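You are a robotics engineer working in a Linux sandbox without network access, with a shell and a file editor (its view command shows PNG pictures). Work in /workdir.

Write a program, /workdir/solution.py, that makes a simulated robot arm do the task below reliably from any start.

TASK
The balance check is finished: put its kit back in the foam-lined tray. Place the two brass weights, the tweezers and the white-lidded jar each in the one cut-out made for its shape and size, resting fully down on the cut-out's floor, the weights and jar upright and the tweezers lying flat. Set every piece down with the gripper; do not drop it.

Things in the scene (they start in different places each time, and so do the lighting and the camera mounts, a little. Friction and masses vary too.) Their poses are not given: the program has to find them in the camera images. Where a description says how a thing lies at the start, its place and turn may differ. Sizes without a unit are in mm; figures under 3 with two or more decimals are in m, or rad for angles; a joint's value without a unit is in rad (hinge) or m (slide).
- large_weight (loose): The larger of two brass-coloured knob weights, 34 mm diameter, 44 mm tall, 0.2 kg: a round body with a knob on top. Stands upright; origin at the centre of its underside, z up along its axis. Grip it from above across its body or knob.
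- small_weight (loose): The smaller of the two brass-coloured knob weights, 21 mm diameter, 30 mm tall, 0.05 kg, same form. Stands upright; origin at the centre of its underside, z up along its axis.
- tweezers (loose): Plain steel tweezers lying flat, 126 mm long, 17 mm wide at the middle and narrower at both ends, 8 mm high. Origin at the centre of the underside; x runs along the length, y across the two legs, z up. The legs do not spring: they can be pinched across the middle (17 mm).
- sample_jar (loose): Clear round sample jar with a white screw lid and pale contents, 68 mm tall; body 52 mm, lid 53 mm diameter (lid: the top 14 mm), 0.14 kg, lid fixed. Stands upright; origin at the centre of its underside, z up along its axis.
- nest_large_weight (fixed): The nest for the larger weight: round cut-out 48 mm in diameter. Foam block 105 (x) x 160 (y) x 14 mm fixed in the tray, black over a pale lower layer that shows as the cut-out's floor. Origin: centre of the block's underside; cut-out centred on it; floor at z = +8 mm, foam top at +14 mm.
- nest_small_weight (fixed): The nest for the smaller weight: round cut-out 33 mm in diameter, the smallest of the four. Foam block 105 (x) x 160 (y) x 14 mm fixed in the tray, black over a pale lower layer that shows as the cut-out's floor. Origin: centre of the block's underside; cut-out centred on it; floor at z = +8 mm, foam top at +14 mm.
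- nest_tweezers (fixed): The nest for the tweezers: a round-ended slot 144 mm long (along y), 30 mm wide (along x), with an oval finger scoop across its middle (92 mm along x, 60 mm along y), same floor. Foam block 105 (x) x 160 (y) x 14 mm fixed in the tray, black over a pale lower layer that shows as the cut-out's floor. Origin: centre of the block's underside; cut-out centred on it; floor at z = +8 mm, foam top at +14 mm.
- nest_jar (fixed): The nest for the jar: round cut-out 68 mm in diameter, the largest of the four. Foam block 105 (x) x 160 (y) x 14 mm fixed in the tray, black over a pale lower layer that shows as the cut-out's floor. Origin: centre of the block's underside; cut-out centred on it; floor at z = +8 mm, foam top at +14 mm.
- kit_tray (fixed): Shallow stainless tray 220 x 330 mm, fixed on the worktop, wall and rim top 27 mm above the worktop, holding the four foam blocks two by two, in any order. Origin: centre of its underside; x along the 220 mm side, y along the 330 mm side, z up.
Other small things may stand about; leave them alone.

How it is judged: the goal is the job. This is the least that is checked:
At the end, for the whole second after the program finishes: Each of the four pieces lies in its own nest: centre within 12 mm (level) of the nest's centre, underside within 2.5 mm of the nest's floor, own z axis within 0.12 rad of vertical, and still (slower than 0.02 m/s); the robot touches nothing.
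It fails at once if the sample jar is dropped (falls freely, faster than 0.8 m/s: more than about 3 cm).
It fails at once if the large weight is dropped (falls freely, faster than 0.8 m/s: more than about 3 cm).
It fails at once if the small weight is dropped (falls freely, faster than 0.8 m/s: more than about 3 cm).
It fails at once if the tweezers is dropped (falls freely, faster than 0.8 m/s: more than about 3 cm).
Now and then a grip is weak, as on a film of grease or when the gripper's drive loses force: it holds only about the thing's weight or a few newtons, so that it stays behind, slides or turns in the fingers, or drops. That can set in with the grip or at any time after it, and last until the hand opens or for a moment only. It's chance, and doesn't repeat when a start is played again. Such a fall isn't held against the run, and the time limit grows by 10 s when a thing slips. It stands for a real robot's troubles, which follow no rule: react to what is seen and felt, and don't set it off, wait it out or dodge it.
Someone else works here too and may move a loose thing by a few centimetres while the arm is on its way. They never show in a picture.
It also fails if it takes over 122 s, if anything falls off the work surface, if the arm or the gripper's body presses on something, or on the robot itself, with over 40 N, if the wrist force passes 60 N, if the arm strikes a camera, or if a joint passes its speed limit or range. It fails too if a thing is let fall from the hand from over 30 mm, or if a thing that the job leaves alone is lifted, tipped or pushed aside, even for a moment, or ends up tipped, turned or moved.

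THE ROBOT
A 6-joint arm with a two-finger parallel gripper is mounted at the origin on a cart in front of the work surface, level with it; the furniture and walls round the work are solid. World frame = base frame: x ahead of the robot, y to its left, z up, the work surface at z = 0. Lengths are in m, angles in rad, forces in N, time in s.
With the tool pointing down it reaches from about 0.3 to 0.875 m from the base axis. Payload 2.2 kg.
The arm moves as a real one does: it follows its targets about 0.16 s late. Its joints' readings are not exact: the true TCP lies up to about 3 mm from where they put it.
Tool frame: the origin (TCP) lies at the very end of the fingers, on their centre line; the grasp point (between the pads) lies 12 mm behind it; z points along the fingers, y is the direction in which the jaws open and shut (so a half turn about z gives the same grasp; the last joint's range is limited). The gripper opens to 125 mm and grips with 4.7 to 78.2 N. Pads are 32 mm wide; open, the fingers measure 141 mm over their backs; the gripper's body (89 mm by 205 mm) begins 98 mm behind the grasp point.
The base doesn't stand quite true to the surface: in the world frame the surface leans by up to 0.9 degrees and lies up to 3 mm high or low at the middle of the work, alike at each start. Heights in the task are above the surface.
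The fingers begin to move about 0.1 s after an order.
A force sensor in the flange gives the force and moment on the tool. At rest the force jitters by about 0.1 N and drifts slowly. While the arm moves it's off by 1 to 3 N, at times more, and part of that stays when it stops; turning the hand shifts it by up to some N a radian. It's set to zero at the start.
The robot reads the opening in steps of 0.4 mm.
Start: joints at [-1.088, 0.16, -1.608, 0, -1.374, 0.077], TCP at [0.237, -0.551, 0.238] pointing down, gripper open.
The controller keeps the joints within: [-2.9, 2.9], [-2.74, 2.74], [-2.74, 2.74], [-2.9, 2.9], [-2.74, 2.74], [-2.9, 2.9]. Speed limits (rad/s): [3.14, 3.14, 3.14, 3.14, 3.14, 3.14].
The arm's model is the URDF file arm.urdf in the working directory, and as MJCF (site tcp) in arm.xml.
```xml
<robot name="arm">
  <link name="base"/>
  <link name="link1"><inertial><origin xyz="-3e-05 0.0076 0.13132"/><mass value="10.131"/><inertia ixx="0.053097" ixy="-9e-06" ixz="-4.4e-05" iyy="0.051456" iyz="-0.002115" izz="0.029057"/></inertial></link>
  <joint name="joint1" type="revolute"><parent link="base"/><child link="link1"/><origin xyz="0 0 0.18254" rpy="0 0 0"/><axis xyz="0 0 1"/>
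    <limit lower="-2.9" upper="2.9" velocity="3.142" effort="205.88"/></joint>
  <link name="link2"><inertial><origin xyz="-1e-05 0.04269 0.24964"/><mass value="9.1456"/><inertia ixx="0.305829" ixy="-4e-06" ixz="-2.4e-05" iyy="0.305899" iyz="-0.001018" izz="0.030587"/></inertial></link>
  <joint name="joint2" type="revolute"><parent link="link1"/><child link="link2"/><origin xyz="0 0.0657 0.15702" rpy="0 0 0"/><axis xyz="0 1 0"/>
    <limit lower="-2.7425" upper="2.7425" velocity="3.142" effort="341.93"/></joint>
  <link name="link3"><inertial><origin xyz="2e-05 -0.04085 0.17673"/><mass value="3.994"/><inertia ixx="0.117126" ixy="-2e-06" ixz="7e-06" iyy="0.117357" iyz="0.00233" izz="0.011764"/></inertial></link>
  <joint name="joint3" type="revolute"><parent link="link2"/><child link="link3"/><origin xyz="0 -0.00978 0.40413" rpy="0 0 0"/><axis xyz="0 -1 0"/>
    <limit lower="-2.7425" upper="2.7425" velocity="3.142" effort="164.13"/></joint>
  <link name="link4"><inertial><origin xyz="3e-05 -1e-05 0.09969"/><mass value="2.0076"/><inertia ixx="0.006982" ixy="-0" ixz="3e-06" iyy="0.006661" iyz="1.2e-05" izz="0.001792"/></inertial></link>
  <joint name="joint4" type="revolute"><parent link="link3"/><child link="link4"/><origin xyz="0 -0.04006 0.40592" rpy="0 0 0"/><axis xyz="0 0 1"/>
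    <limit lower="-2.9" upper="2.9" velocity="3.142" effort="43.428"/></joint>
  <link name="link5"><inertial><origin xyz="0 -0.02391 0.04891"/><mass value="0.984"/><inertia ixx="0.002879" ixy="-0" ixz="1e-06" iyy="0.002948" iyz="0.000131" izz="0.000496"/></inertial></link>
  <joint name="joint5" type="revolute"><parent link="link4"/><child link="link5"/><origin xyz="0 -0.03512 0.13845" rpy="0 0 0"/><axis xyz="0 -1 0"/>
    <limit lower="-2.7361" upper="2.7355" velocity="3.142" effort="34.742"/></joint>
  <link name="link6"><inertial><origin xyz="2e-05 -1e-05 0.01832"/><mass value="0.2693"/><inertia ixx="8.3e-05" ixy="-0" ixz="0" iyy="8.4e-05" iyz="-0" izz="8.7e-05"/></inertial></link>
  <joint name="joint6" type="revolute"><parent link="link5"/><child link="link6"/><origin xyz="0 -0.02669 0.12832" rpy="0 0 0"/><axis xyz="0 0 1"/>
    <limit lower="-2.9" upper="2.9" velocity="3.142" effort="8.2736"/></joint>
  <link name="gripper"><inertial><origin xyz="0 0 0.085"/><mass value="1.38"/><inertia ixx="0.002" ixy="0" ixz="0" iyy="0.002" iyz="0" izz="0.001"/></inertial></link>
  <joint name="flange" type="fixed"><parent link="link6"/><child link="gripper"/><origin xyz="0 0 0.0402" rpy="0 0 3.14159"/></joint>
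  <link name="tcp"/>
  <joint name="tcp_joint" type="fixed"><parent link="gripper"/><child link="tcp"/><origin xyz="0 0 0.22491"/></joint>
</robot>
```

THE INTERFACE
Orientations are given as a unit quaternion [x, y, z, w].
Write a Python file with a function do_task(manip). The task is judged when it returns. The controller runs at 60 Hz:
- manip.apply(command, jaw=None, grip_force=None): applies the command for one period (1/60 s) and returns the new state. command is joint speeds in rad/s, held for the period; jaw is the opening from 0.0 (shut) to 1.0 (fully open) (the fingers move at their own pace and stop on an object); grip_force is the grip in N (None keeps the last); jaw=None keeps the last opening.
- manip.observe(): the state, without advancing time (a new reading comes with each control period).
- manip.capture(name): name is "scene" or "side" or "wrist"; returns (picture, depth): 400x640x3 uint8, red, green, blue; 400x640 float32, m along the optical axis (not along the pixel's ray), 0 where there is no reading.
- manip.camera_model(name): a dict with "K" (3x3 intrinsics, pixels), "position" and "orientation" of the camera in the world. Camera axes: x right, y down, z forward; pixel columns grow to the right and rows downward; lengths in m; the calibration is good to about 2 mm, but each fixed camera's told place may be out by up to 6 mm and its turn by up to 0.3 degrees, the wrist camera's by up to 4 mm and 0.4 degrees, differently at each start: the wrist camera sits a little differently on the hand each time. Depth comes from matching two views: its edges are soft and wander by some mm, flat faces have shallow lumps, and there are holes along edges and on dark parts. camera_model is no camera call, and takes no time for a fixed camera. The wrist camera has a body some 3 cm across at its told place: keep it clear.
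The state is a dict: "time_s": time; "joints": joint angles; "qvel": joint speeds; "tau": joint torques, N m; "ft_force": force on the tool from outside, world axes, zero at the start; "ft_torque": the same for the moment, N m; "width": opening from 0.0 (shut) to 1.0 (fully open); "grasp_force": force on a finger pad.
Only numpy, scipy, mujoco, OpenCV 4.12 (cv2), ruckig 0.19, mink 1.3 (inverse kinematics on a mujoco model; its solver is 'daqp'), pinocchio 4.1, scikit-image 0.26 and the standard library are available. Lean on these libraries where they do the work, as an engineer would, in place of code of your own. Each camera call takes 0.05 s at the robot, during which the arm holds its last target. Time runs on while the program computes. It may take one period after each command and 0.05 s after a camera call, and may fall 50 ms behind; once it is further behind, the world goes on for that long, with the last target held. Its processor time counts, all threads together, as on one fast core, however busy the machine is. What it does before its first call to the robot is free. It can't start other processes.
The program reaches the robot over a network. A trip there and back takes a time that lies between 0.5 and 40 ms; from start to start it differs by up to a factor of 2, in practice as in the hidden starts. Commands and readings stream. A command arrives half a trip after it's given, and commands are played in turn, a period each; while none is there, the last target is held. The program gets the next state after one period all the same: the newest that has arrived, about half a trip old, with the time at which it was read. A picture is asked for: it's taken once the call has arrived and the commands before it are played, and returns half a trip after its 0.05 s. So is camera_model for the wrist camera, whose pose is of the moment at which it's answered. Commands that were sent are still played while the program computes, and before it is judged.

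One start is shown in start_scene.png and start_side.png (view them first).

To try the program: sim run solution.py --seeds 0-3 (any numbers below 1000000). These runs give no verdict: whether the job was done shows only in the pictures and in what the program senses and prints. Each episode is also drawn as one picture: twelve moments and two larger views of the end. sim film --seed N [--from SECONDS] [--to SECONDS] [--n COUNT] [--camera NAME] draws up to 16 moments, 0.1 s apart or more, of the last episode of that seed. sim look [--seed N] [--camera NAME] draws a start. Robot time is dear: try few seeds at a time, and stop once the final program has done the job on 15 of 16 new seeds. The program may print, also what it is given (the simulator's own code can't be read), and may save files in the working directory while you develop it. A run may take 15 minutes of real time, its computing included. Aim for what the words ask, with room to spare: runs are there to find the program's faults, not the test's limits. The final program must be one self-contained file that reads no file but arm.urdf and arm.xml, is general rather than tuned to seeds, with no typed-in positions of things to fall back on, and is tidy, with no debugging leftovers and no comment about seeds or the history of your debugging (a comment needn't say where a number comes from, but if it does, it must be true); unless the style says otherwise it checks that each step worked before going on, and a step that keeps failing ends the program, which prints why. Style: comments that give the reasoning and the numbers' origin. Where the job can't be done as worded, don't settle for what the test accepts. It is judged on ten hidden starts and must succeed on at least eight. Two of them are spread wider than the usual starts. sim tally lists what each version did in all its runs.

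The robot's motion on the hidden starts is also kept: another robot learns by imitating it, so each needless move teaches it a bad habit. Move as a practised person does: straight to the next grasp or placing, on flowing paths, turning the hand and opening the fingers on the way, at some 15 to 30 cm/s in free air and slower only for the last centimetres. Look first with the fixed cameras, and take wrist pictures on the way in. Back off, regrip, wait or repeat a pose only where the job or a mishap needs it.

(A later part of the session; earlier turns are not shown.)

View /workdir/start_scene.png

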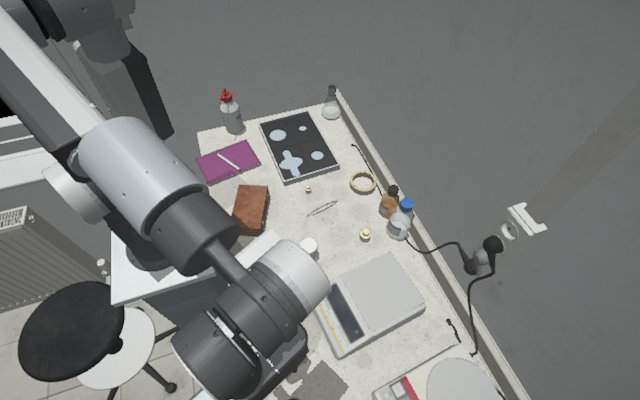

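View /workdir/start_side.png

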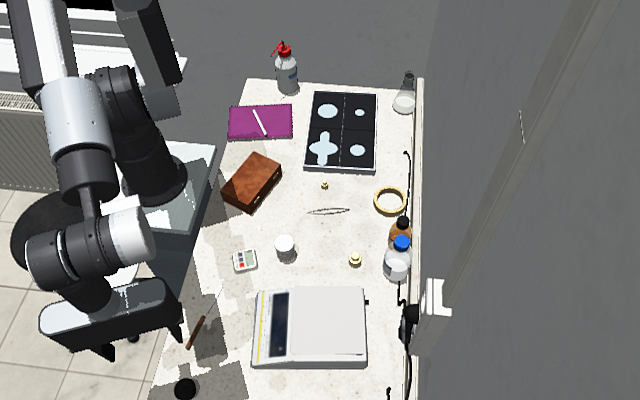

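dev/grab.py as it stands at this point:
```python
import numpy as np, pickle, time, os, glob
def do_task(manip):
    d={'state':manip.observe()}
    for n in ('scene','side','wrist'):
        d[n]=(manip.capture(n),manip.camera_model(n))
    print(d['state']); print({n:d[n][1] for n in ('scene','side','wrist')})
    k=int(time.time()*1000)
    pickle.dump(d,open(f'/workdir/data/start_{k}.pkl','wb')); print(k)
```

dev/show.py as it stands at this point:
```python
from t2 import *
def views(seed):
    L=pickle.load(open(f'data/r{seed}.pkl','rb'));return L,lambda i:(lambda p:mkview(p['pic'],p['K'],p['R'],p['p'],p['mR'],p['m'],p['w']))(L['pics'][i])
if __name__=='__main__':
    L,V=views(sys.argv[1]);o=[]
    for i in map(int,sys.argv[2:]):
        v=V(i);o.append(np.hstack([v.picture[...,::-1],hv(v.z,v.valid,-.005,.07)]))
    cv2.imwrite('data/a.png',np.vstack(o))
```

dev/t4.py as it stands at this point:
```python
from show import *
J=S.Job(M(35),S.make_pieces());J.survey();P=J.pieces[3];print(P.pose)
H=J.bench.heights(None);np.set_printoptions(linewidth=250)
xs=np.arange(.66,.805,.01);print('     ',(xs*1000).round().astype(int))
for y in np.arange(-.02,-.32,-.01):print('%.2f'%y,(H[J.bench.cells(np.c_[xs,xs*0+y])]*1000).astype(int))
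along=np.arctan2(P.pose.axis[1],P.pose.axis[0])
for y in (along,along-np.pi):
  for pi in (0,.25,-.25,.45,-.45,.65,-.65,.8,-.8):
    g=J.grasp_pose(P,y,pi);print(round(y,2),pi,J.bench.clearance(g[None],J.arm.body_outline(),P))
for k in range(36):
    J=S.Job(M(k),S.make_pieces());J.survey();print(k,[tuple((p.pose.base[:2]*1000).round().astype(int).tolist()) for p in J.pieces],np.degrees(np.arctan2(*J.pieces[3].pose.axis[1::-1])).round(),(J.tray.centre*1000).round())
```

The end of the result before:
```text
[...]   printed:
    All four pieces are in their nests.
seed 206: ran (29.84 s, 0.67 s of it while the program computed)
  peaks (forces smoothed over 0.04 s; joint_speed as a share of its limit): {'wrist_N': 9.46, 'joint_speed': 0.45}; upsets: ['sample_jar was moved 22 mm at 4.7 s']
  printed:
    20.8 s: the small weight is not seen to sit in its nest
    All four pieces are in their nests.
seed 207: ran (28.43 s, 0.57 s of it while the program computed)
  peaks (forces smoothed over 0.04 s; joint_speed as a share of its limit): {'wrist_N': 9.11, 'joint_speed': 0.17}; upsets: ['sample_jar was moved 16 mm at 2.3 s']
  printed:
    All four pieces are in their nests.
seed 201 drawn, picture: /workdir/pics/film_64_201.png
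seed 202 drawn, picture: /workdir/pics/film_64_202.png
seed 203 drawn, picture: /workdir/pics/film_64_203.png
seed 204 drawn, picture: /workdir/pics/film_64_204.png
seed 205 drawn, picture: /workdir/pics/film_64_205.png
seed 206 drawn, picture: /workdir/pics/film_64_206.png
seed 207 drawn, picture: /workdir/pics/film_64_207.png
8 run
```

```bash
cd /workdir; sim run dev/grab.py --seeds 200 >/dev/null; mv data/start_*.pkl data/s200.pkl; cat > dev/t4.py <<'E'
from show import *
J=S.Job(M(200),S.make_pieces());J.survey();P=J.pieces[3];print([(p.name,p.pose.base.round(3),p.pose.axis.round(2),p.sure) for p in J.order()])
H=J.bench.heights(None);np.set_printoptions(linewidth=250);b=P.pose.base
xs=b[0]+np.arange(-.12,.15,.01);print('     ',(xs*1000).round().astype(int))
for y in b[1]+np.arange(.12,-.13,-.01):print('%.2f'%y,(H[J.bench.cells(np.c_[xs,xs*0+y])]*1000).astype(int))
o=np.array(J.grasp_options(P)[0]);print(o,J.bench.clearance(o,J.arm.body_outline(),P))
cv2.imwrite('data/a.png',np.hstack([cv2.resize(v.picture[80:330,190:450,::-1],None,fx=3,fy=3) for v in J.fixed_views()]))
E
python dev/t4.py
```

View /workdir/data/a.png

View /workdir/pics/film_64_206.png

```text
[('tweezers', array([ 0.656, -0.212,  0.   ]), array([0.24, 0.97, 0.  ]), True), ('small weight', array([ 0.412, -0.108,  0.   ]), array([0., 0., 1.]), True), ('jar', array([ 0.596, -0.047,  0.   ]), array([0., 0., 1.]), True), ('large weight', array([ 0.551, -0.143,  0.   ]), array([0., 0., 1.]), True)]
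      [536 546 556 566 576 586 596 606 616 626 636 646 656 666 676 686 696 706 716 726 736 746 756 766 776 786 796]
-0.09 [  0   0   0   0   0   0   0   0   0   0   0   0   0   0   0   0   0   0   0   0   0   0   0   0   0  63 387]
-0.10 [  0   0   0   0   0   0   0   0   0   0   0   0   0   0   0   0   0   0   0   0   0   0   0   0   0  64 389]
-0.11 [  0   0   0   0   0   0   0   0   0   0   0   0   0   0   0   0   0   0   0   0   0   0   0   0  67  65 410]
-0.12 [  0   0   0   0   0   0   0   0   0   0   0   0   0   0   0   0   0   0   0  87   0   0   0   0  77  70 415]
-0.13 [  0  44  44   0   0   0   0   0   0   0   0   0   0   0   0   0   0   0   0  95 126 133  91  91  64  64 447]
-0.14 [ 44  44  44  44   0   0   0   0   0   0   0   0   0   0   0   0   0   0   0  96 132 133 103  96  63  63 447]
-0.15 [ 44  44  44  44   0   0   0   0   0   0   0   0   0   0   0   0   0   0   0  91 112 126 100   0   0  63 446]
-0.16 [  0  44  44   0   0   0   0   0   0   0   0   0   0   8   0   0   0   0   0   0  84  88   0   0   0  62 436]
-0.17 [  0   0   0   0   0   0   0   0   0   0   0   0   0   8   0   0   0   0   0   0   0   0   0   0   0  65 442]
-0.18 [  0   0   0   0   0   0   0   0   0   0   0   0   8   8   0   0   0   0   0   0   0   0   0   0   0  65 416]
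-0.19 [  0   0   0   0   0   0   0   0   0   0   0   0   8   8   0   0   0   0   0   0   0   0   0   0   0  67 399]
-0.20 [  0   0   0   0   0   0   0   0   0   0   0   0   8   8   0   0   0   0 111 122 160 164 159   0   0  71 399]
-0.21 [  0   0   0   0   0   0   0   0   0   0   0   0   8   8   0   0   0   0 119 158 168 167 164 119  68  68 399]
-0.22 [  0   0   0   0   0   0   0   0   0   0   0   8   8   8   0   0   0 102 120 160 167 167 163 117  68  67 420]
-0.23 [  0   0   0   0   0   0   0   0   0   0   0   8   8   0   0   0   0   0 114 124 162 163 130 117  64  66 429]
-0.24 [  0   0   0   0   0   0   0   0   0   0   0   8   8   0   0   0   0   0 107 115 121 123 120 116  61  64 397]
-0.25 [  0   0   0   0   0   0   0   0   0   0   0   8   8   0   0   0   0   0   0  82 101 106 102  10  26  63 432]
-0.26 [  0   0   0   0   0   0   0   0   0   0   0   8   0   0   0   0   0   0   0   0   0   0  11  10  34  65 432]
-0.27 [  0   0   0   0   0   0   0   0   0   0   0   8   0   0   0   0   0   0   0   0   0   0  12  13  28  64 438]
-0.28 [  0   0   0   0   0   0   0   0   0   0   0   0   0   0   0   0   0   0   0   0   0   0  18  18  28  63 448]
-0.29 [  0   0   0   0   0   0   0   0   0   0   0   0   0   0  10   0   0   0   0   0   0  12  22  16  53  63 408]
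-0.30 [  0   0   0   0   0   0   0   0   0   0   0   0   0   0   0   0   0   0   0   0   0  11  11  16  58  64 408]
-0.31 [  0   0   0   0   0   0   0  76  76  81  86  88  86   0   0  14   0   0   0   0   0   0   0  22  58  63 411]
-0.32 [ 82  82  79  79  86  89  89  90  88  88  88  89  88  46  42   0   0   0   0   0   0   0   0  40  61  63 401]
-0.33 [ 87  89  89  89  90  91  92  92  90  89  90  89  88  74  12   0   0   0   0   0   0   0  51  42  42   0 401]
[[ 6.56500000e-01 -2.12000000e-01  1.50000000e-03 -4.95673508e+00  0.00000000e+00]
 [ 6.56500000e-01 -2.12000000e-01  1.50000000e-03 -1.81514242e+00  0.00000000e+00]
 [ 6.56500000e-01 -2.12000000e-01  1.50000000e-03  1.32645023e+00  0.00000000e+00]
 [ 6.56500000e-01 -2.12000000e-01  1.50000000e-03  4.46804289e+00  0.00000000e+00]
 [ 6.56500000e-01 -2.12000000e-01  1.50000000e-03  7.60963554e+00  0.00000000e+00]] [-0.0185 -0.0185 -0.0185 -0.0185 -0.0185]
```

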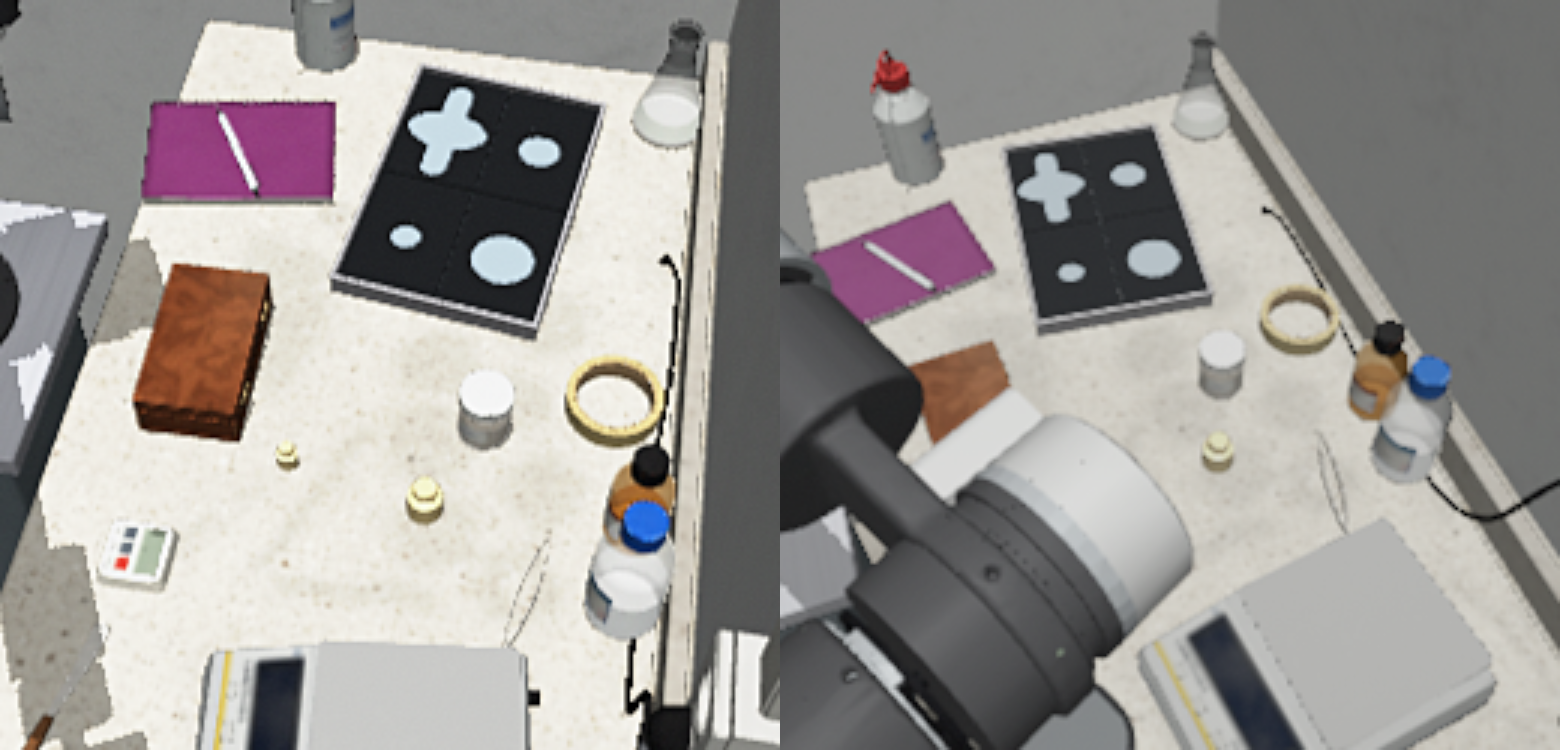

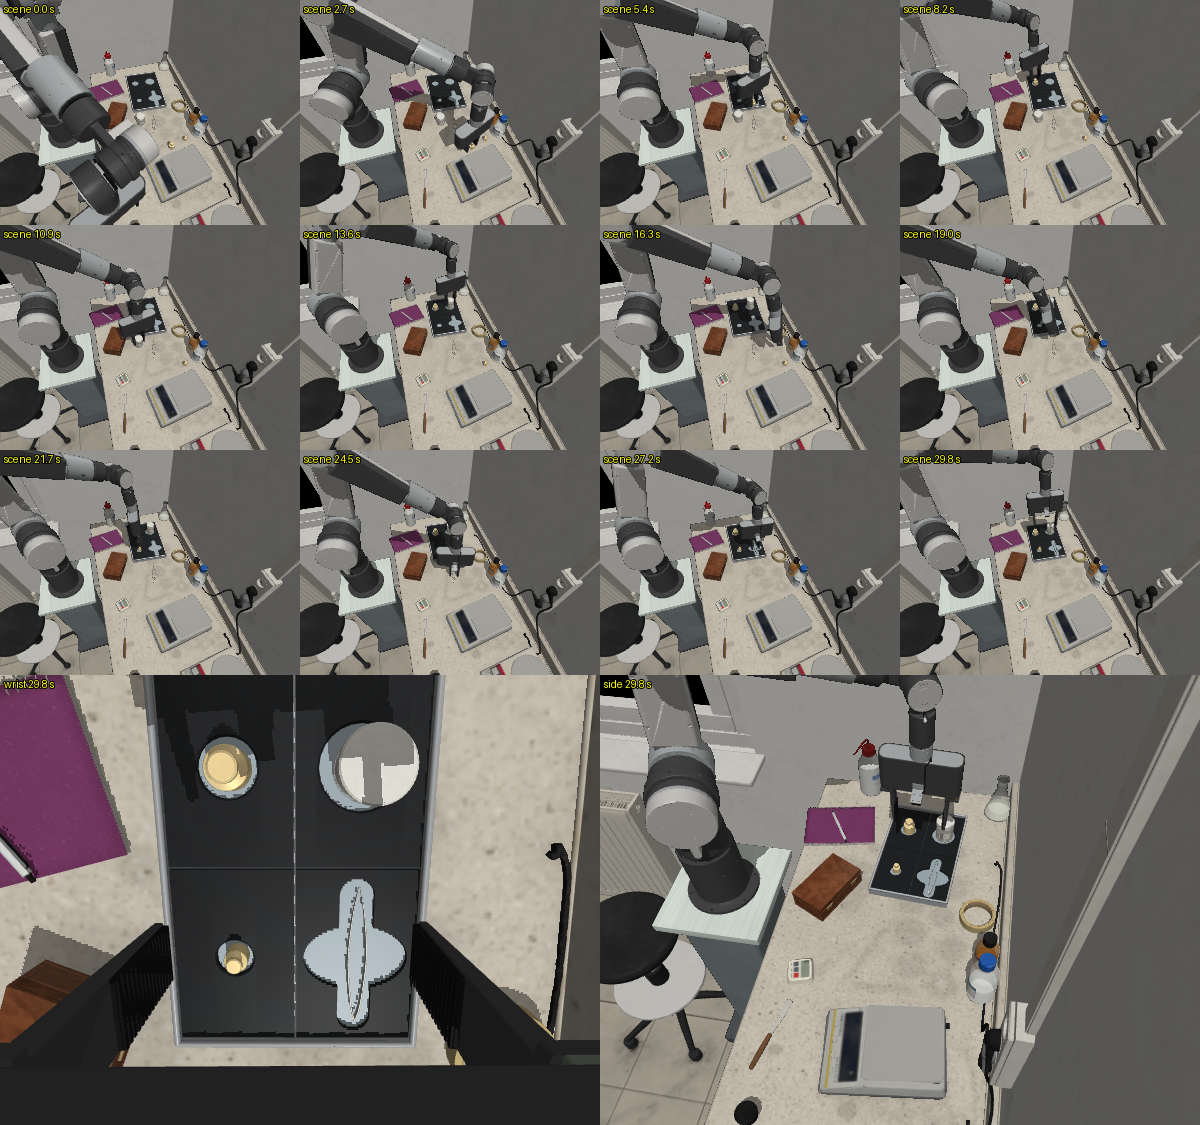

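```bash
cd /workdir; wc -l solution.py; grep -n "^class \|^def \|    def " solution.py; sed -n '/^class Job/,$p' solution.py | head -420
```

```bash
cd /workdir; sed -n '/^class Job/,$p' solution.py | tail -n +421; cat dev/t1.py dev/t4.py
```

```text
1614 solution.py
63:class Mishap(Exception):
67:class GiveUp(Exception):
71:class NoRoom(GiveUp):
78:class Pose:
83:    def moved(self, rotation, shift):
87:class Piece:
92:    def __init__(self, name, height, width, tip_height, nest_radius=None, shoulder=None, knob=None):
107:    def _tabulate_distance(self):
114:    def distance(self, points, pose):
122:    def hull(self, pose):
133:    def tilt(self, pose):
138:    def cut_out_distance(self, x, y):
149:class Tray:
154:    def nest(self, piece):
158:    def local(self, points):
161:    def beyond_rim(self, points):
165:def make_pieces():
183:def signed_distance(solid):
191:def perpendiculars(axis):
197:def heading(angle):
201:def turn2d(angle):
205:def hand_rotation(pose):
210:def placed(points, poses):
215:def lattice(xs, ys, zs):
219:def fingertips(opening):
225:def box(size):
229:def disc(size):
233:def clusters(points, gap):
245:def span(points):
250:class View:
253:    def __init__(self, picture, depth, intrinsics, rotation, position):
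263:    def set_pose(self, rotation, position):
268:    def points_in(self, rotation, position):
276:    def project(self, points):
281:    def colour_at(self, points):
286:    def around(self, centre, radius):
292:    def pixels(self, length, place):
296:    def from_above(self, image, centre, half, cell, yaw=0.0):
306:def level_of(heights, expected):
316:def match_tweezers(ridges, cell, angles, combine=np.minimum):
342:def match_cut_out(piece, inside, cell):
362:def in_reach(points):
368:def fixed_view(manip, name, skeleton):
393:def find_tray(view, pieces):
430:def is_brass(colour):
436:def untinted(view):
442:def spot_round(view, piece):
471:def spot_tweezers(view):
486:def spot(views, piece):
502:class Surroundings:
507:    def __init__(self, views, pieces, tray):
527:    def cells(self, points):
531:    def heights(self, without, wander=0.0):
545:    def clearance(self, poses, points, without):
557:    def lowest_safe(self, poses, points, without):
567:class WristView(View):
570:    def __init__(self, picture, depth, intrinsics, mount, tool, openings):
581:def fit_round(view, piece, points, axis):
594:    def pose_of(x):
599:    def residuals(x):   # in mm; the last five keep what the points leave open near its start
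617:def best_fit(view, piece, points, axes):
627:def locate_round(view, piece, near, radius, any_way_up, bench):
662:def stands_alone(view, piece, pose, hand):
675:def lid_up(piece, pose, points):
682:    def step(depth):
691:def locate_tweezers(view, near, radius, angles, tray, combine=np.minimum):
710:    def legs(x):
742:def locate_tray(view, tray, near):
768:    def tray_of(x):     # x, y and turn, each as about mm at the rim, counted from 10 for the solver
772:    def residuals(x):
792:def held_round(view, piece, expected, floor):
806:def held_tweezers(view, expected):
830:def stroke(distance, speed, acceleration):
844:def padded(series, length):
849:def superposed(plan, change, shares, delay=0):
856:def level_stroke(change):
862:def vertical(change):
866:class Arm:
869:    def __init__(self, manip):
885:    def tool(self, joints=None):
891:    def skeleton(self):
898:    def pose(self):
903:    def opening(self):
906:    def calibrate(self):
931:    def look(self):
941:    def body_outline(self):
951:    def track(self, configuration, pose, period):
959:    def can_lean_to(self, pose):
969:    def step(self):
976:    def push(self):
981:    def halt(self):
985:    def yield_to_contact(self):
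990:    def add(self, change, shares, delay=0):
993:    def play(self, until=None, watch=None):
1009:    def wait(self, seconds, until=None):
1020:class Job:
1021:    def __init__(self, manip, pieces):
1030:    def fixed_views(self):
1034:    def survey(self):
1044:    def order(self):
1050:        def cost(order):
1070:    def roomiest(self, piece, tiers, outlines, least=0.0):
1094:    def any_heading(self):
1097:    def grasp_options(self, piece):
1116:    def grasp_pose(self, piece, yaw, pitch):
1133:    def release_pose(self, piece, yaw, pitch):
1139:    def righting_pitch(self, piece):
1148:    def travel(self, goal, piece, points, leave=0.0, gate=0.0):
1180:    def approach(self, piece, goal, points, leave, headroom, aim, watch):
1187:        def left():
1190:        def steer():
1204:        def advance(until):
1208:        def at_gate():
1226:    def back_off(self, height):
1230:    def hover(self, place):
1246:    def locate(self, view, piece, near, radius, any_way=False):
1260:    def see_tray(self, view, near):
1265:    def in_nest(self, piece):
1273:    def search(self, piece):
1278:        def sight(view):
1282:        def lookouts():
1299:    def neighbours_moved(self, view, piece):
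1313:    def reach(self, piece, opening, choose, follow):
1321:        def set_fingers():
1325:        def aim(view):
1335:        def touched():      # more than for setting down, since the hand is still moving fast
1352:    def pull_clear(self, piece):
1370:        def hook(yaw, pitch):   # the pads' lower corner 6 mm behind the tweezers
1375:        def choose():
1386:    def pick(self, piece):
1390:        def choose():
1394:        def follow(yaw, pitch):
1417:    def see_hold(self, view, piece):
1432:    def load(self, piece):
1438:    def grip_watch(self, piece):
1445:        def watch():
1459:    def touch_down(self, watch):
1470:    def release(self, piece):
1477:    def place(self, piece):
1481:        def choose():
1490:        def aim(view):
1518:    def lay_aside(self, piece):
1543:    def recover(self, piece):
1559:    def put_back(self, piece):
1583:    def inspect(self):
1596:    def run(self):
1608:def do_task(manip):
class Job:
    def __init__(self, manip, pieces):
        self.manip, self.pieces = manip, pieces
        self.arm = Arm(manip)
        self.tray = self.bench = None
        self.starts = []            # where the pieces stood, so known to be bare worktop
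        self.tray_seen = False      # by the wrist camera
        self.hold = None            # the held piece's pose in the tool frame
        self.stopped_short = False  # whether a set-down with this hold has ended too high

    def fixed_views(self):
        skeleton = self.arm.skeleton()
        return [fixed_view(self.manip, name, skeleton) for name in ("side", "scene")]

    def survey(self):
        views = self.fixed_views()
        self.tray = find_tray(views[0], self.pieces) or find_tray(views[1], self.pieces)
        if self.tray is None:
            raise GiveUp("neither fixed camera shows the tray with its four cut-outs")
        for piece in self.pieces:
            piece.pose, piece.sure = spot(views, piece)
        self.bench = Surroundings(views, self.pieces, self.tray)
        self.starts = [piece.pose.base for piece in self.pieces if piece.sure]

    def order(self):
        """The order of work with the least travel.  Carrying over the jar means carrying high, and
        the tweezers, which can be gripped only one way, wait until their neighbours are gone.
        A piece that was not seen for sure comes last, when nothing can hide it any more."""
        seen = [p for p in self.pieces if p.sure]

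        def cost(order):
            total, hand = 0.0, self.arm.pose[:3]
            places = {p: p.pose.base for p in seen}
            for piece in order:
                start = places.pop(piece)
                total += np.linalg.norm(start - hand)
                route = np.linspace(start, self.tray.nest(piece), 20)
                for other, place in places.items():
                    gaps = np.linalg.norm((route - place)[:, :2], axis=1) - other.width / 2
                    if gaps.min() < 0.06:
                        total += 4 * max(place[2] + other.height - RIM, 0)
                    if not piece.round and gaps[0] < 0.06:
                        total += 1.0
                hand = places[piece] = self.tray.nest(piece)
            return total

        return list(min(permutations(seen), key=cost)) + [p for p in self.pieces if not p.sure]

    # Choosing hand poses

    def roomiest(self, piece, tiers, outlines, least=0.0):
        """The hand pose that takes least turning and leaning while each outline, the hand's body
        first, has 2 cm of room.  A later tier of options is tried only if that body is cramped,
        and none is taken that leaves it less than `least`."""
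        best = (np.inf, None, -np.inf)
        for options in map(np.array, tiers):
            # The last joint turns by the difference between the hand's heading and the arm's.
            options = options[abs(options[:, 3] - np.arctan2(options[:, 1], options[:, 0])) < 2.55]
            if len(options) == 0:
                continue
            gaps = np.array([self.bench.clearance(options, points, piece) for points in outlines])
            cost = (abs(options[:, 3] - self.arm.plan[-1, 3]) + 2 * abs(options[:, 4])
                    + 150 * np.maximum(0.02 - gaps, 0).sum(0)   # 1 cm of room is worth 1.5 rad
                    + 500 * np.maximum(0.008 - gaps[0], 0))
            k = next((k for k in np.argsort(cost) if gaps[0, k] >= least
                      and (options[k, 4] == 0 or self.arm.can_lean_to(options[k]))), None)
            if k is not None and cost[k] < best[0]:
                best = (cost[k], options[k], gaps[0, k])
            if best[2] > 0.008:
                break
        if best[1] is None:
            raise NoRoom(f"there is no room for the hand at the {piece.name}")
        return best[1]

    def any_heading(self):
        return self.arm.plan[-1, 3] + np.arange(-16, 16) * np.pi / 16

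    def grasp_options(self, piece):
        """Tiers of hand poses on a piece."""
        along = np.arctan2(piece.pose.axis[1], piece.pose.axis[0])
        lengthwise = along + np.arange(-2, 3) * np.pi
        if not piece.round:
            tiers = [(lengthwise, [0.0])]
        elif piece.tilt(piece.pose) < TOPPLED:
            # Leaning swings the hand's body clear of a tall neighbour.
            tiers = [(self.any_heading(), [0.0]), (self.any_heading()[::2], [0.3, -0.3])]
            if piece.tilt(piece.pose) > 0.2:    # on an edge; pads across the tilt would jam
                tiers.insert(0, (lengthwise, [0.0]))
        else:
            # Half the quarter turn that stands it up is taken before the grip.  Where the hand
            # cannot lean that way, it grips from above and lays the piece down somewhere better.
            return [[self.grasp_pose(piece, yaw, lean * np.cos(yaw - along)) for yaw in lengthwise]
                    for lean in (np.pi / 4, 0.0)]
        return [[self.grasp_pose(piece, yaw, pitch) for yaw in yaws for pitch in pitches]
                for yaws, pitches in tiers]

    def grasp_pose(self, piece, yaw, pitch):
        """Hand pose on a piece.  When the hand leans, the pads' lowest point is a corner."""
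        base, axis = piece.pose.base, piece.pose.axis
        corner = PAD_HALF_WIDTH * abs(np.sin(pitch))
        if piece.round and piece.tilt(piece.pose) < TOPPLED:
            return np.r_[base + axis * (piece.tip_height + corner), yaw, pitch]
        yaw += (np.arctan2(axis[1], axis[0]) - yaw + np.pi / 2) % np.pi - np.pi / 2
        if piece.round:     # far enough up the piece for the other corner to clear the foam later
            place = base + axis * min(piece.tip_height + corner, piece.shoulder - 0.005)
            return np.r_[place + (0.002 + corner - piece.width / 2) * UP, yaw, pitch]
        # The tweezers are taken at their middle, or as near it as the tray's rim allows.
        shifts = np.array([0, 8, -8, 16, -16, 24, -24]) / 1000
        middle = base + piece.tip_height * UP
        poses = np.array([np.r_[middle + shift * axis, yaw, pitch] for shift in shifts])
        tips = placed(fingertips(piece.width + 2 * FINGER_GAP), poses)
        return poses[np.argmax(np.minimum(abs(self.tray.beyond_rim(tips)).min(1), 0.007))]

    def release_pose(self, piece, yaw, pitch):
        """Hand pose that has the held piece just above its nest's floor."""
        pose = np.r_[self.tray.nest(piece) + SHORT * UP, yaw, pitch]
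        pose[:3] -= hand_rotation(pose) @ self.hold.base
        return pose

    def righting_pitch(self, piece):
        """The pitch at which the held piece is upright or level.  Up to 0.15 rad is left alone: the
        small weight's lean is measured no better, and a piece settles by itself from that."""
        x, _, z = self.hold.axis
        pitch = np.arctan2(-x, -z) if piece.round else np.arctan(-z / x)
        return pitch if abs(pitch) > 0.15 else 0.0

    # Moving

    def travel(self, goal, piece, points, leave=0.0, gate=0.0):
        """Plan an arch to a pose: up, across and down, overlapping as far as the height map allows.
        The hand stays over its start until it is above `leave`, and above `gate` until it is over
        the goal.  What is left of an earlier move across flows into this one."""
        arm = self.arm
        start = arm.pose.copy()
        arm.plan[:, 2] = start[2]
        change = (goal - arm.plan[-1]) * (1, 1, 0, 1, 1)
        shares = level_stroke(change)
        route = superposed(arm.plan, change, shares)
        need = self.bench.lowest_safe(route, np.vstack([arm.body_outline(), points]), piece)
        need = np.clip(need, 0, 0.25)       # what is higher is a wall, and cannot be passed over
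        lever = (1, 1, 0, 0.1, 0.1)         # turning moves the body's ends, 0.1 m out
        gone = np.linalg.norm((route - route[0]) * lever, axis=1)
        left = np.linalg.norm((route - route[-1]) * lever, axis=1)
        need = np.maximum(need, np.where(gone < left, leave, gate))
        need[(gone < 0.002) | (left < 0.003)] = -np.inf
        top = max(start[2], goal[2], leave, need.max() + (ROUNDING if left[0] > 0.06 else 0))

        up, down = stroke(top - start[2], CLIMB, 0.8), stroke(top - goal[2], SINK, 0.45)
        rising = start[2] + (top - start[2]) * np.r_[0, up]
        delay = next(d for d in range(len(up) + 1)
                     if np.all(padded(rising, d + len(need))[d:] >= need - 1e-6))
        need = np.r_[np.full(delay, -np.inf), need]
        sinking = (goal[2] - top) * np.r_[0, down]
        spare = padded(rising, len(need)) - need + 1e-6
        begin = next(b for b in range(int(0.7 * len(up)), len(up) + len(need) + 1)
                     if np.all(spare + padded(np.r_[np.zeros(b), sinking], len(need)) >= 0))
        arm.add(change, shares, delay)
        arm.add(vertical(top - start[2]), up)
        arm.add(vertical(goal[2] - top), down, begin)

    def approach(self, piece, goal, points, leave, headroom, aim, watch):
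        """Go to a goal, correcting it from two wrist pictures: one on the way in and one at the
        gate, `headroom` above the goal.  `aim(view)` gives the goal anew, or None.  `watch()` is
        called every period and may ask for a further picture.  Returns with the last descent still
        to be played."""
        arm = self.arm

        def left():
            return np.linalg.norm(arm.plan[-1, :2] - arm.pose[:2])

        def steer():
            """Blend a small correction in, and plan afresh for a large one.  Says whether it was
            small; None if the picture did not show the goal."""
            goal = aim(arm.look())
            if goal is None:
                return None
            change = goal - arm.plan[-1]
            size = np.linalg.norm(change * (1, 1, 1, 0.05, 0.05))
            if size < 0.008 or (size < 0.02 and left() > 0.04):
                arm.add(change, stroke(size, SINK, 0.6))
                return True
            self.travel(goal, piece, points(), gate=goal[2] + headroom)
            return False

        def advance(until):
            while arm.play(lambda: until() or watch()) and not until():
                steer()

        def at_gate():
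            return (left() < 0.004 and abs(arm.plan[-1, 3:] - arm.pose[3:]).max() < 0.04
                    and arm.plan[:, 2].max() < arm.plan[-1, 2] + headroom + 0.002)

        self.travel(goal, piece, points(), leave, goal[2] + headroom)
        if left() > 0.10:
            advance(lambda: left() < 0.055)
            steer()
        for _ in range(4):
            advance(at_gate)
            small = steer()
            if small:
                return
            if small is None:
                break
        arm.halt()
        raise Mishap(f"no steady sight of the {piece.name}")

    def back_off(self, height):
        self.arm.add(vertical(height), stroke(height, SINK, 0.6))
        self.arm.wait(len(self.arm.plan) * DT + 0.1)

    def hover(self, place):
        """Take a wrist picture from above a place, with the fingers opened out of its way."""
        arm = self.arm
        goal = np.r_[place[:2], LOOK_HEIGHT, arm.pose[3], 0.0]
        tips = fingertips(arm.opening)
        wide = np.vstack([arm.body_outline(), fingertips(MAX_OPENING)])
        goal[2] = np.clip(self.bench.lowest_safe(goal[None], wide, None)[0], LOOK_HEIGHT, 0.25)
        self.travel(goal, None, tips, leave=min(arm.pose[2] + 0.05, LOOK_HEIGHT))
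        arm.play(lambda: arm.pose[2] > goal[2] - 0.04)
        arm.jaw = MAX_OPENING
        arm.play()
        arm.wait(0.15)
        return arm.look()

    # Seeing

    def locate(self, view, piece, near, radius, any_way=False):
        if piece.round:
            return locate_round(view, piece, near, radius, any_way, self.bench)
        level = level_of(view.z[view.around(near, 0.03) & view.clean], near[2])
        near = np.r_[near[:2], near[2] if level is None else level]
        if not any_way:
            # Where they are expected, one leg will do: a finger may hide the other.
            along = np.arctan2(piece.pose.axis[1], piece.pose.axis[0])
            pose = locate_tweezers(view, near, 0.02, along + np.radians([-8, -4, 0, 4, 8]),
                                   self.tray, np.add)
            if pose is not None:
                return pose
        return locate_tweezers(view, near, radius, np.radians(np.arange(0, 180, 5)), self.tray)

    def see_tray(self, view, near):
        tray = locate_tray(view, self.tray, near)
        if tray is not None:
            self.tray, self.tray_seen = tray, True

    def in_nest(self, piece):
        """Within the cut-out and down on its floor, to the 2 to 3 mm that can be seen.  One side on
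        the foam would tilt a piece by 6 mm over its width; 60 % of that is the limit."""
        outline = self.tray.local(piece.hull(piece.pose)) - self.tray.blocks[piece]
        return (piece.cut_out_distance(*outline.T).max() < 0.002
                and abs(piece.pose.base[2] - self.tray.nest(piece)[2]) < 0.003
                and piece.tilt(piece.pose) < 0.6 * (FOAM - FLOOR) / piece.width)

    def search(self, piece):
        """Find a piece that is not where it was thought to be: from where the hand is, from higher
        up, with the fixed cameras, and at last from over each place where the work has been."""
        arm = self.arm

        def sight(view):
            self.see_tray(view, view.tool_position)
            return self.locate(view, piece, view.tool_position * (1, 1, 0), 0.22, any_way=True)

        def lookouts():
            yield arm.pose[:2]
            pose, _ = spot(self.fixed_views(), piece)
            if pose is not None:
                yield pose.base
            yield from sorted(self.starts + [self.tray.centre],
                              key=lambda place: np.linalg.norm(place[:2] - arm.pose[:2]))

        pose = sight(arm.look())
        for place in lookouts() if pose is None else ():
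            pose = sight(self.hover(place))
            if pose is not None:
                break
        if pose is None:
            raise GiveUp(f"the {piece.name} cannot be found")
        piece.pose = pose

    def neighbours_moved(self, view, piece):
        """Bring the loose pieces that the fingers come near up to date; says whether any moved."""
        moved = False
        for other in self.pieces:
            if (other is not piece and other.round and other.pose is not None and not other.done
                    and np.linalg.norm(other.pose.base - piece.pose.base) < 0.08 + other.width / 2):
                pose = self.locate(view, other, other.pose.base, 0.05)
                if pose is not None:
                    moved |= np.linalg.norm(pose.base - other.pose.base) > SHIFTED
                    other.pose = pose
        return moved

    # The steps

    def reach(self, piece, opening, choose, follow):
        """Bring the fingers, at an opening, down at a piece.  `choose()` gives the hand's pose for
        where the piece lies, and `follow(yaw, pitch)` corrects it for a small error."""
        arm = self.arm
        # The fingers rise clear of a piece between them before they move across or change opening.
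        leave = max([p.hull(p.pose)[:, 2].max() + 0.004 for p in self.pieces if p.pose is not None
                     and np.linalg.norm(p.pose.base[:2] - arm.pose[:2]) < 0.045], default=0.0)

        def set_fingers():
            if arm.tool()[1][2] > leave - 0.005:
                arm.jaw = opening

        def aim(view):
            pose = self.locate(view, piece, piece.pose.base, 0.08, piece.tilt(piece.pose) > TOPPLED)
            if pose is None:
                return None
            moved = (np.linalg.norm(pose.base - piece.pose.base) > SHIFTED
                     or abs(pose.axis @ piece.pose.axis) < 0.95)
            piece.pose = pose
            moved |= self.neighbours_moved(view, piece)
            return choose() if moved else follow(*arm.plan[-1, 3:])

        def touched():      # more than for setting down, since the hand is still moving fast
            return arm.push()[2] > TOUCH_FORCE + 2

        goal = choose()
        headroom = max(piece.hull(piece.pose)[:, 2].max() + 0.012 - goal[2], 0.025)
        headroom += PAD_HALF_WIDTH * abs(np.sin(goal[4]))
        self.approach(piece, goal, lambda: fingertips(opening), leave, headroom, aim, set_fingers)
        arm.jaw = opening
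        bottom = arm.plan[-1, :3].copy()
        arm.wait(2.0, lambda: touched() or np.linalg.norm(arm.tool()[1] - bottom) < 0.0035)
        if touched():
            arm.yield_to_contact()
            short = arm.tool()[1][2] > bottom[2] + 0.005
            self.back_off(0.015 if short else 0.001)
            if short:
                raise Mishap(f"the fingers met something on the way to the {piece.name}")

    def pull_clear(self, piece):
        """Draw the tweezers sideways out of a place where the hand has no room to grip them, with
        the hand leaning away from what is in the way.  The fingers hook behind them a little apart,
        since on a single finger they would spin."""
        arm, body, lean, opening = self.arm, self.arm.body_outline(), 0.35, 0.03
        grasp, legs = self.grasp_pose(piece, 0.0, 0.0), np.c_[LEGS, np.zeros(len(LEGS))]
        pulls = []
        for sign in (1, -1):
            way = sign * np.cross(UP, piece.pose.axis)
            lengths = np.arange(1, 11) * 0.01
            route = grasp + lengths[:, None] * np.r_[way, 0, 0]
            free = np.minimum.accumulate(self.bench.clearance(route, legs, piece)) > 0.005
            roomy = self.bench.clearance(route, body, piece) > 0.015
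            pulls += [(length, way) for length in lengths[free & roomy]]
        if not pulls:
            raise GiveUp("the tweezers can be neither gripped nor pulled clear")
        length, way = min(pulls, key=lambda pull: pull[0])

        def hook(yaw, pitch):   # the pads' lower corner 6 mm behind the tweezers
            behind = piece.width / 2 + 0.006 + PAD_HALF_WIDTH * np.cos(lean)
            height = piece.tip_height + PAD_HALF_WIDTH * np.sin(lean)
            return np.r_[piece.pose.base - behind * way + height * UP, yaw, pitch]

        def choose():
            yaw = np.arctan2(way[1], way[0])
            options = [hook(yaw, lean), hook(yaw - np.pi, -lean), hook(yaw + np.pi, -lean)]
            return self.roomiest(piece, [options], [body, fingertips(opening)])

        self.reach(piece, opening, choose, hook)
        arm.add(np.r_[way * (length + 0.006), 0, 0], stroke(length, 0.08, 0.4))
        arm.add(vertical(0.025), stroke(0.025, SINK, 0.6), len(arm.plan) - 6)
        arm.play()
        piece.pose = Pose(piece.pose.base + way * length, piece.pose.axis)

    def pick(self, piece):
        arm = self.arm
        opening = piece.width + 2 * FINGER_GAP

        def choose():
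            return self.roomiest(piece, self.grasp_options(piece),
                                 [arm.body_outline(), fingertips(opening)])

        def follow(yaw, pitch):
            return self.grasp_pose(piece, yaw, pitch)

        try:
            self.reach(piece, opening, choose, follow)
        except NoRoom:
            if piece.round:
                raise
            arm.plan[:, 2] = arm.pose[2]    # if this came to light on the way, go no lower
            self.pull_clear(piece)
            self.reach(piece, opening, choose, follow)

        arm.jaw = 0.0
        gripped = arm.wait(0.8, lambda: arm.state["grasp_force"] > GRIP_FORCE - 1.5)
        if not gripped or abs(arm.opening - piece.width) > 0.006:
            raise Mishap(f"no firm grip on the {piece.name}")
        rotation, position = arm.tool()
        self.stopped_short = False
        self.hold = piece.pose.moved(rotation.T, -rotation.T @ position)
        # Closing has centred and squared the piece between the pads.
        self.hold.base[1] = self.hold.axis[1] = 0
        self.hold.axis /= np.linalg.norm(self.hold.axis)

    def see_hold(self, view, piece):
        """Measure how the piece sits in the fingers, which shows a slide or a turn."""
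        rotation, position = view.tool_rotation, view.tool_position
        expected = self.hold.moved(rotation, position)
        beneath = self.tray.centre[2] + FOAM if self.tray.beyond_rim(position) < 0.02 else 0.003
        pose = (held_round(view, piece, expected, beneath) if piece.round
                else held_tweezers(view, expected))
        if pose is None:
            return
        self.hold = pose.moved(rotation.T, -rotation.T @ position)
        if (np.linalg.norm(pose.base - piece.pose.base) < 0.004
                and np.linalg.norm(expected.base - piece.pose.base) > 0.007):
            self.hold = None
            raise Mishap(f"the {piece.name} stayed behind")

    def load(self, piece):
        """Tool-frame points on the held piece and the fingertips."""
        rotation = hand_rotation(self.arm.pose)
        hull = piece.hull(self.hold.moved(rotation, 0)) @ rotation
        return np.vstack([hull, fingertips(self.arm.opening)])

    def grip_watch(self, piece):
        """A check for every period of a carry.  Fingers that close further have lost the piece.  A
```

```text
        pad force off its steady value (noise is under 1 N) means that the piece may be sliding, and
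        the check then asks for a picture, at most twice a second."""
        arm, width, start = self.arm, self.arm.opening, self.arm.state["time_s"]
        next_look, weak = start + 0.3, False

        def watch():
            nonlocal next_look, weak
            if arm.opening < width - 0.003:
                raise Mishap(f"the {piece.name} slipped")
            now = arm.state["time_s"]
            settled = now > start + 0.15    # the force rings just after the grip
            weak |= settled and arm.state["grasp_force"] < GRIP_FORCE - 2
            if not weak or now < next_look:
                return False
            next_look, weak = now + 0.5, False
            return True

        return watch

    def touch_down(self, watch):
        """Finish a descent, which ends a little short, by creeping on until the support is felt.
        Returns how far above the expected height that was."""
        arm = self.arm
        expected = arm.plan[-1, 2] - SHORT
        arm.add(vertical(-0.010), stroke(0.010, CREEP, 0.3), max(len(arm.plan) - 12, 0))
        arm.play(lambda: arm.push()[2] > TOUCH_FORCE, watch)
        arm.yield_to_contact()
        arm.wait(0.08)      # the pressure is off by the time that the fingers move
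        return arm.tool()[1][2] - expected

    def release(self, piece):
        arm = self.arm
        piece.pose, self.hold = self.hold.moved(*arm.tool()), None
        arm.jaw = piece.width + 2 * FINGER_GAP
        if not arm.wait(1.0, lambda: arm.opening > arm.jaw - 0.005):
            raise GiveUp("the fingers do not open")

    def place(self, piece):
        arm = self.arm
        watch = self.grip_watch(piece)

        def choose():
            pitch = self.righting_pitch(piece)
            yaws = self.any_heading() if piece.round else self.tray.yaw + np.arange(-1.5, 2) * np.pi
            options = [self.release_pose(piece, yaw, pitch) for yaw in yaws]
            # The slot leaves no choice, so there the map gets the benefit of its error: laying two
            # cameras' views over each other makes things look larger than they are.
            least = 0.0 if piece.round else -0.008
            return self.roomiest(piece, [options], [arm.body_outline()], least)

        def aim(view):
            self.see_hold(view, piece)
            self.see_tray(view, self.tray.nest(piece))
            yaw, pitch = arm.plan[-1, 3], self.righting_pitch(piece)
            if abs(pitch - arm.plan[-1, 4]) > 0.3:
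                raise Mishap(f"the {piece.name} turned in the fingers")
            return self.release_pose(piece, yaw, pitch)

        # Straight up until the fingers are past the piece's top, so that one which stays behind is
        # not swept over.
        leave = piece.hull(piece.pose)[:, 2].max() + 0.004
        headroom = FOAM - FLOOR + 0.012
        self.approach(piece, choose(), lambda: self.load(piece), leave, headroom, aim, watch)
        if not self.tray_seen:
            arm.halt()
            self.back_off(0.04)
            raise Mishap("the wrist camera does not show the tray")
        # On the foam's edge it stops 6 mm short.  Lift and aim again; should it stop there a second
        # time, the hold is misjudged, so leave it standing and take a new one.
        if self.touch_down(watch) > 0.0045 and not self.stopped_short:
            self.stopped_short = True
            self.back_off(0.015)
            raise Mishap(f"the {piece.name} stopped short of its nest's floor")
        self.release(piece)
        piece.pose = self.locate(arm.look(), piece, self.tray.nest(piece), 0.02)
        if piece.pose is None or not self.in_nest(piece):
            raise Mishap(f"the {piece.name} is not seen to sit in its nest")

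    def lay_aside(self, piece):
        """Put down a piece that the hand cannot right, lying flat where a piece stood at the start,
        and crosswise to the arm, which is the way that the hand can lean."""
        arm, body = self.arm, self.arm.body_outline()
        x, _, z = self.hold.axis
        pitch = float(np.clip(np.arctan(-z / x), -MAX_LEAN, MAX_LEAN))
        load, options = self.load(piece), []
        for place in self.starts:
            for yaw in np.arctan2(place[1], place[0]) + np.array([-0.5, 0.5]) * np.pi:
                pose = np.r_[place[:2], 0, yaw, pitch]
                pose[2] = SHORT - placed(load, pose[None])[0, :, 2].min()
                regrasp = np.r_[place[:2], piece.width / 2, yaw, np.pi / 4 * np.sign(x)]
                if not piece.round or self.bench.clearance(regrasp[None], body, piece)[0] > 0.02:
                    options.append(pose)
        if not options:
            raise NoRoom(f"there is no room to lay the {piece.name} down")
        goal = self.roomiest(piece, [options], [np.vstack([body, load])])
        watch = self.grip_watch(piece)
        self.travel(goal, piece, load, piece.hull(piece.pose)[:, 2].max() + 0.004, goal[2] + 0.015)
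        arm.play(lambda: len(arm.plan) < 24, watch)
        self.touch_down(watch)
        self.release(piece)
        self.back_off(0.03)
        piece.pose = None

    def recover(self, piece):
        """After a mishap: keep hold of a piece that is still in the hand, else open the fingers."""
        arm = self.arm
        arm.halt()
        if self.hold is not None:
            arm.wait(0.3, lambda: arm.opening < 0.005)      # the fingers shut if the piece is gone
            if arm.opening >= 0.005:
                try:
                    self.see_hold(arm.look(), piece)
                    return
                except Mishap:
                    pass
        self.hold = piece.pose = None
        arm.jaw = piece.width + 2 * FINGER_GAP
        arm.wait(0.6, lambda: arm.opening > arm.jaw - 0.003)

    def put_back(self, piece):
        piece.done = False
        if not piece.sure:      # the others are out of the way by now
            piece.pose, piece.sure = spot(self.fixed_views(), piece)[0] or piece.pose, True
        for _ in range(ATTEMPTS):
            try:
                if self.hold is None:
                    if piece.pose is None:
                        self.search(piece)
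                    if self.in_nest(piece):
                        break
                    self.pick(piece)
                if abs(self.righting_pitch(piece)) > MAX_LEAN:
                    self.lay_aside(piece)
                    continue
                self.place(piece)
                break
            except Mishap as mishap:
                print(f"{self.arm.state['time_s']:.1f} s: {mishap}")
                self.recover(piece)
        else:
            raise GiveUp(f"the {piece.name} is not in its nest after {ATTEMPTS} attempts")
        piece.done = True

    def inspect(self):
        """Lift clear and look the tray over; returns the pieces that are seen out of place."""
        # The camera looks from one side of the hand, so the hand stands back a little.
        view = self.hover(self.tray.centre - 0.015 * heading(self.arm.pose[3]))
        astray = []
        for piece in self.pieces:
            pose = self.locate(view, piece, self.tray.nest(piece), 0.05)
            if pose is not None:
                piece.pose = pose
                if not self.in_nest(piece):
                    astray.append(piece)
        return astray

    def run(self):
        self.survey()
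        todo = self.order()
        for _ in range(3):
            for piece in todo:
                self.put_back(piece)
            todo = self.inspect()
            if not todo:
                return
        raise GiveUp("still out of place: " + ", ".join(piece.name for piece in todo))


def do_task(manip):
    pieces = make_pieces()
    try:
        Job(manip, pieces).run()
        print("All four pieces are in their nests.")
    except (GiveUp, Mishap) as reason:
        print(f"Stopped: {reason}.")
import sys;sys.path.insert(0,'/workdir')
from u import *
import solution as S,time
class M:
    def __init__(s,k):s.d=pickle.load(open(f'data/s{k}.pkl','rb'))
    def observe(s):return s.d['state']
    def capture(s,n):return s.d[n][0]
    def camera_model(s,n):return s.d[n][1]
if __name__=='__main__':
  ims=[];hs=[]
  for k in range(36):
    t=time.process_time();J=S.Job(M(k),S.make_pieces());t1=time.process_time();J.survey();t2=time.process_time()
    V=J.fixed_views();o=f'{k} {t2-t1:.2f} '
    for p in J.pieces:
        f=[S.spot_round(v,p) if p.round else S.spot_tweezers(v) for v in V]
        o+=' | '+' '.join('  --' if a is None else '%.2f'%a[0] for a in f)+(' d%3.0f'%(1000*np.linalg.norm(f[0][1].base-f[1][1].base)) if all(f) else '     ')
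    tr=[S.find_tray(v,J.pieces) for v in V]
    print(o,'tray',None if not all(tr) else (np.round(1000*np.linalg.norm(tr[0][2]-tr[1][2],axis=1)),round(np.degrees(tr[0][1]-tr[1][1]),1)))
    im=V[0].picture[...,::-1].copy()
    for p,c in zip(J.pieces,((0,0,255),(0,200,0),(255,0,0),(255,0,255))):
        if p.pose is not None:cv2.polylines(im,[cv2.convexHull(np.int32(V[0].project(p.hull(p.pose))[0].round()))],True,c)
        cv2.circle(im,np.int32(V[0].project(J.tray.nest(p)[None])[0][0].round()),3,c,-1)
    ims.append(im[80:310,200:450]);h=J.bench.heights(None).T[::-1];hs.append(hv(h,h>0,0,.25))
  cv2.imwrite('data/a.png',np.vstack([np.hstack(ims[i*6:i*6+6]) for i in range(6)]))
  cv2.imwrite('data/b.png',np.vstack([np.hstack(hs[i*9:i*9+9]) for i in range(4)]))
from show import *
J=S.Job(M(200),S.make_pieces());J.survey();P=J.pieces[3];print([(p.name,p.pose.base.round(3),p.pose.axis.round(2),p.sure) for p in J.order()])
H=J.bench.heights(None);np.set_printoptions(linewidth=250);b=P.pose.base
xs=b[0]+np.arange(-.12,.15,.01);print('     ',(xs*1000).round().astype(int))
for y in b[1]+np.arange(.12,-.13,-.01):print('%.2f'%y,(H[J.bench.cells(np.c_[xs,xs*0+y])]*1000).astype(int))
o=np.array(J.grasp_options(P)[0]);print(o,J.bench.clearance(o,J.arm.body_outline(),P))
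cv2.imwrite('data/a.png',np.hstack([cv2.resize(v.picture[80:330,190:450,::-1],None,fx=3,fy=3) for v in J.fixed_views()]))
```

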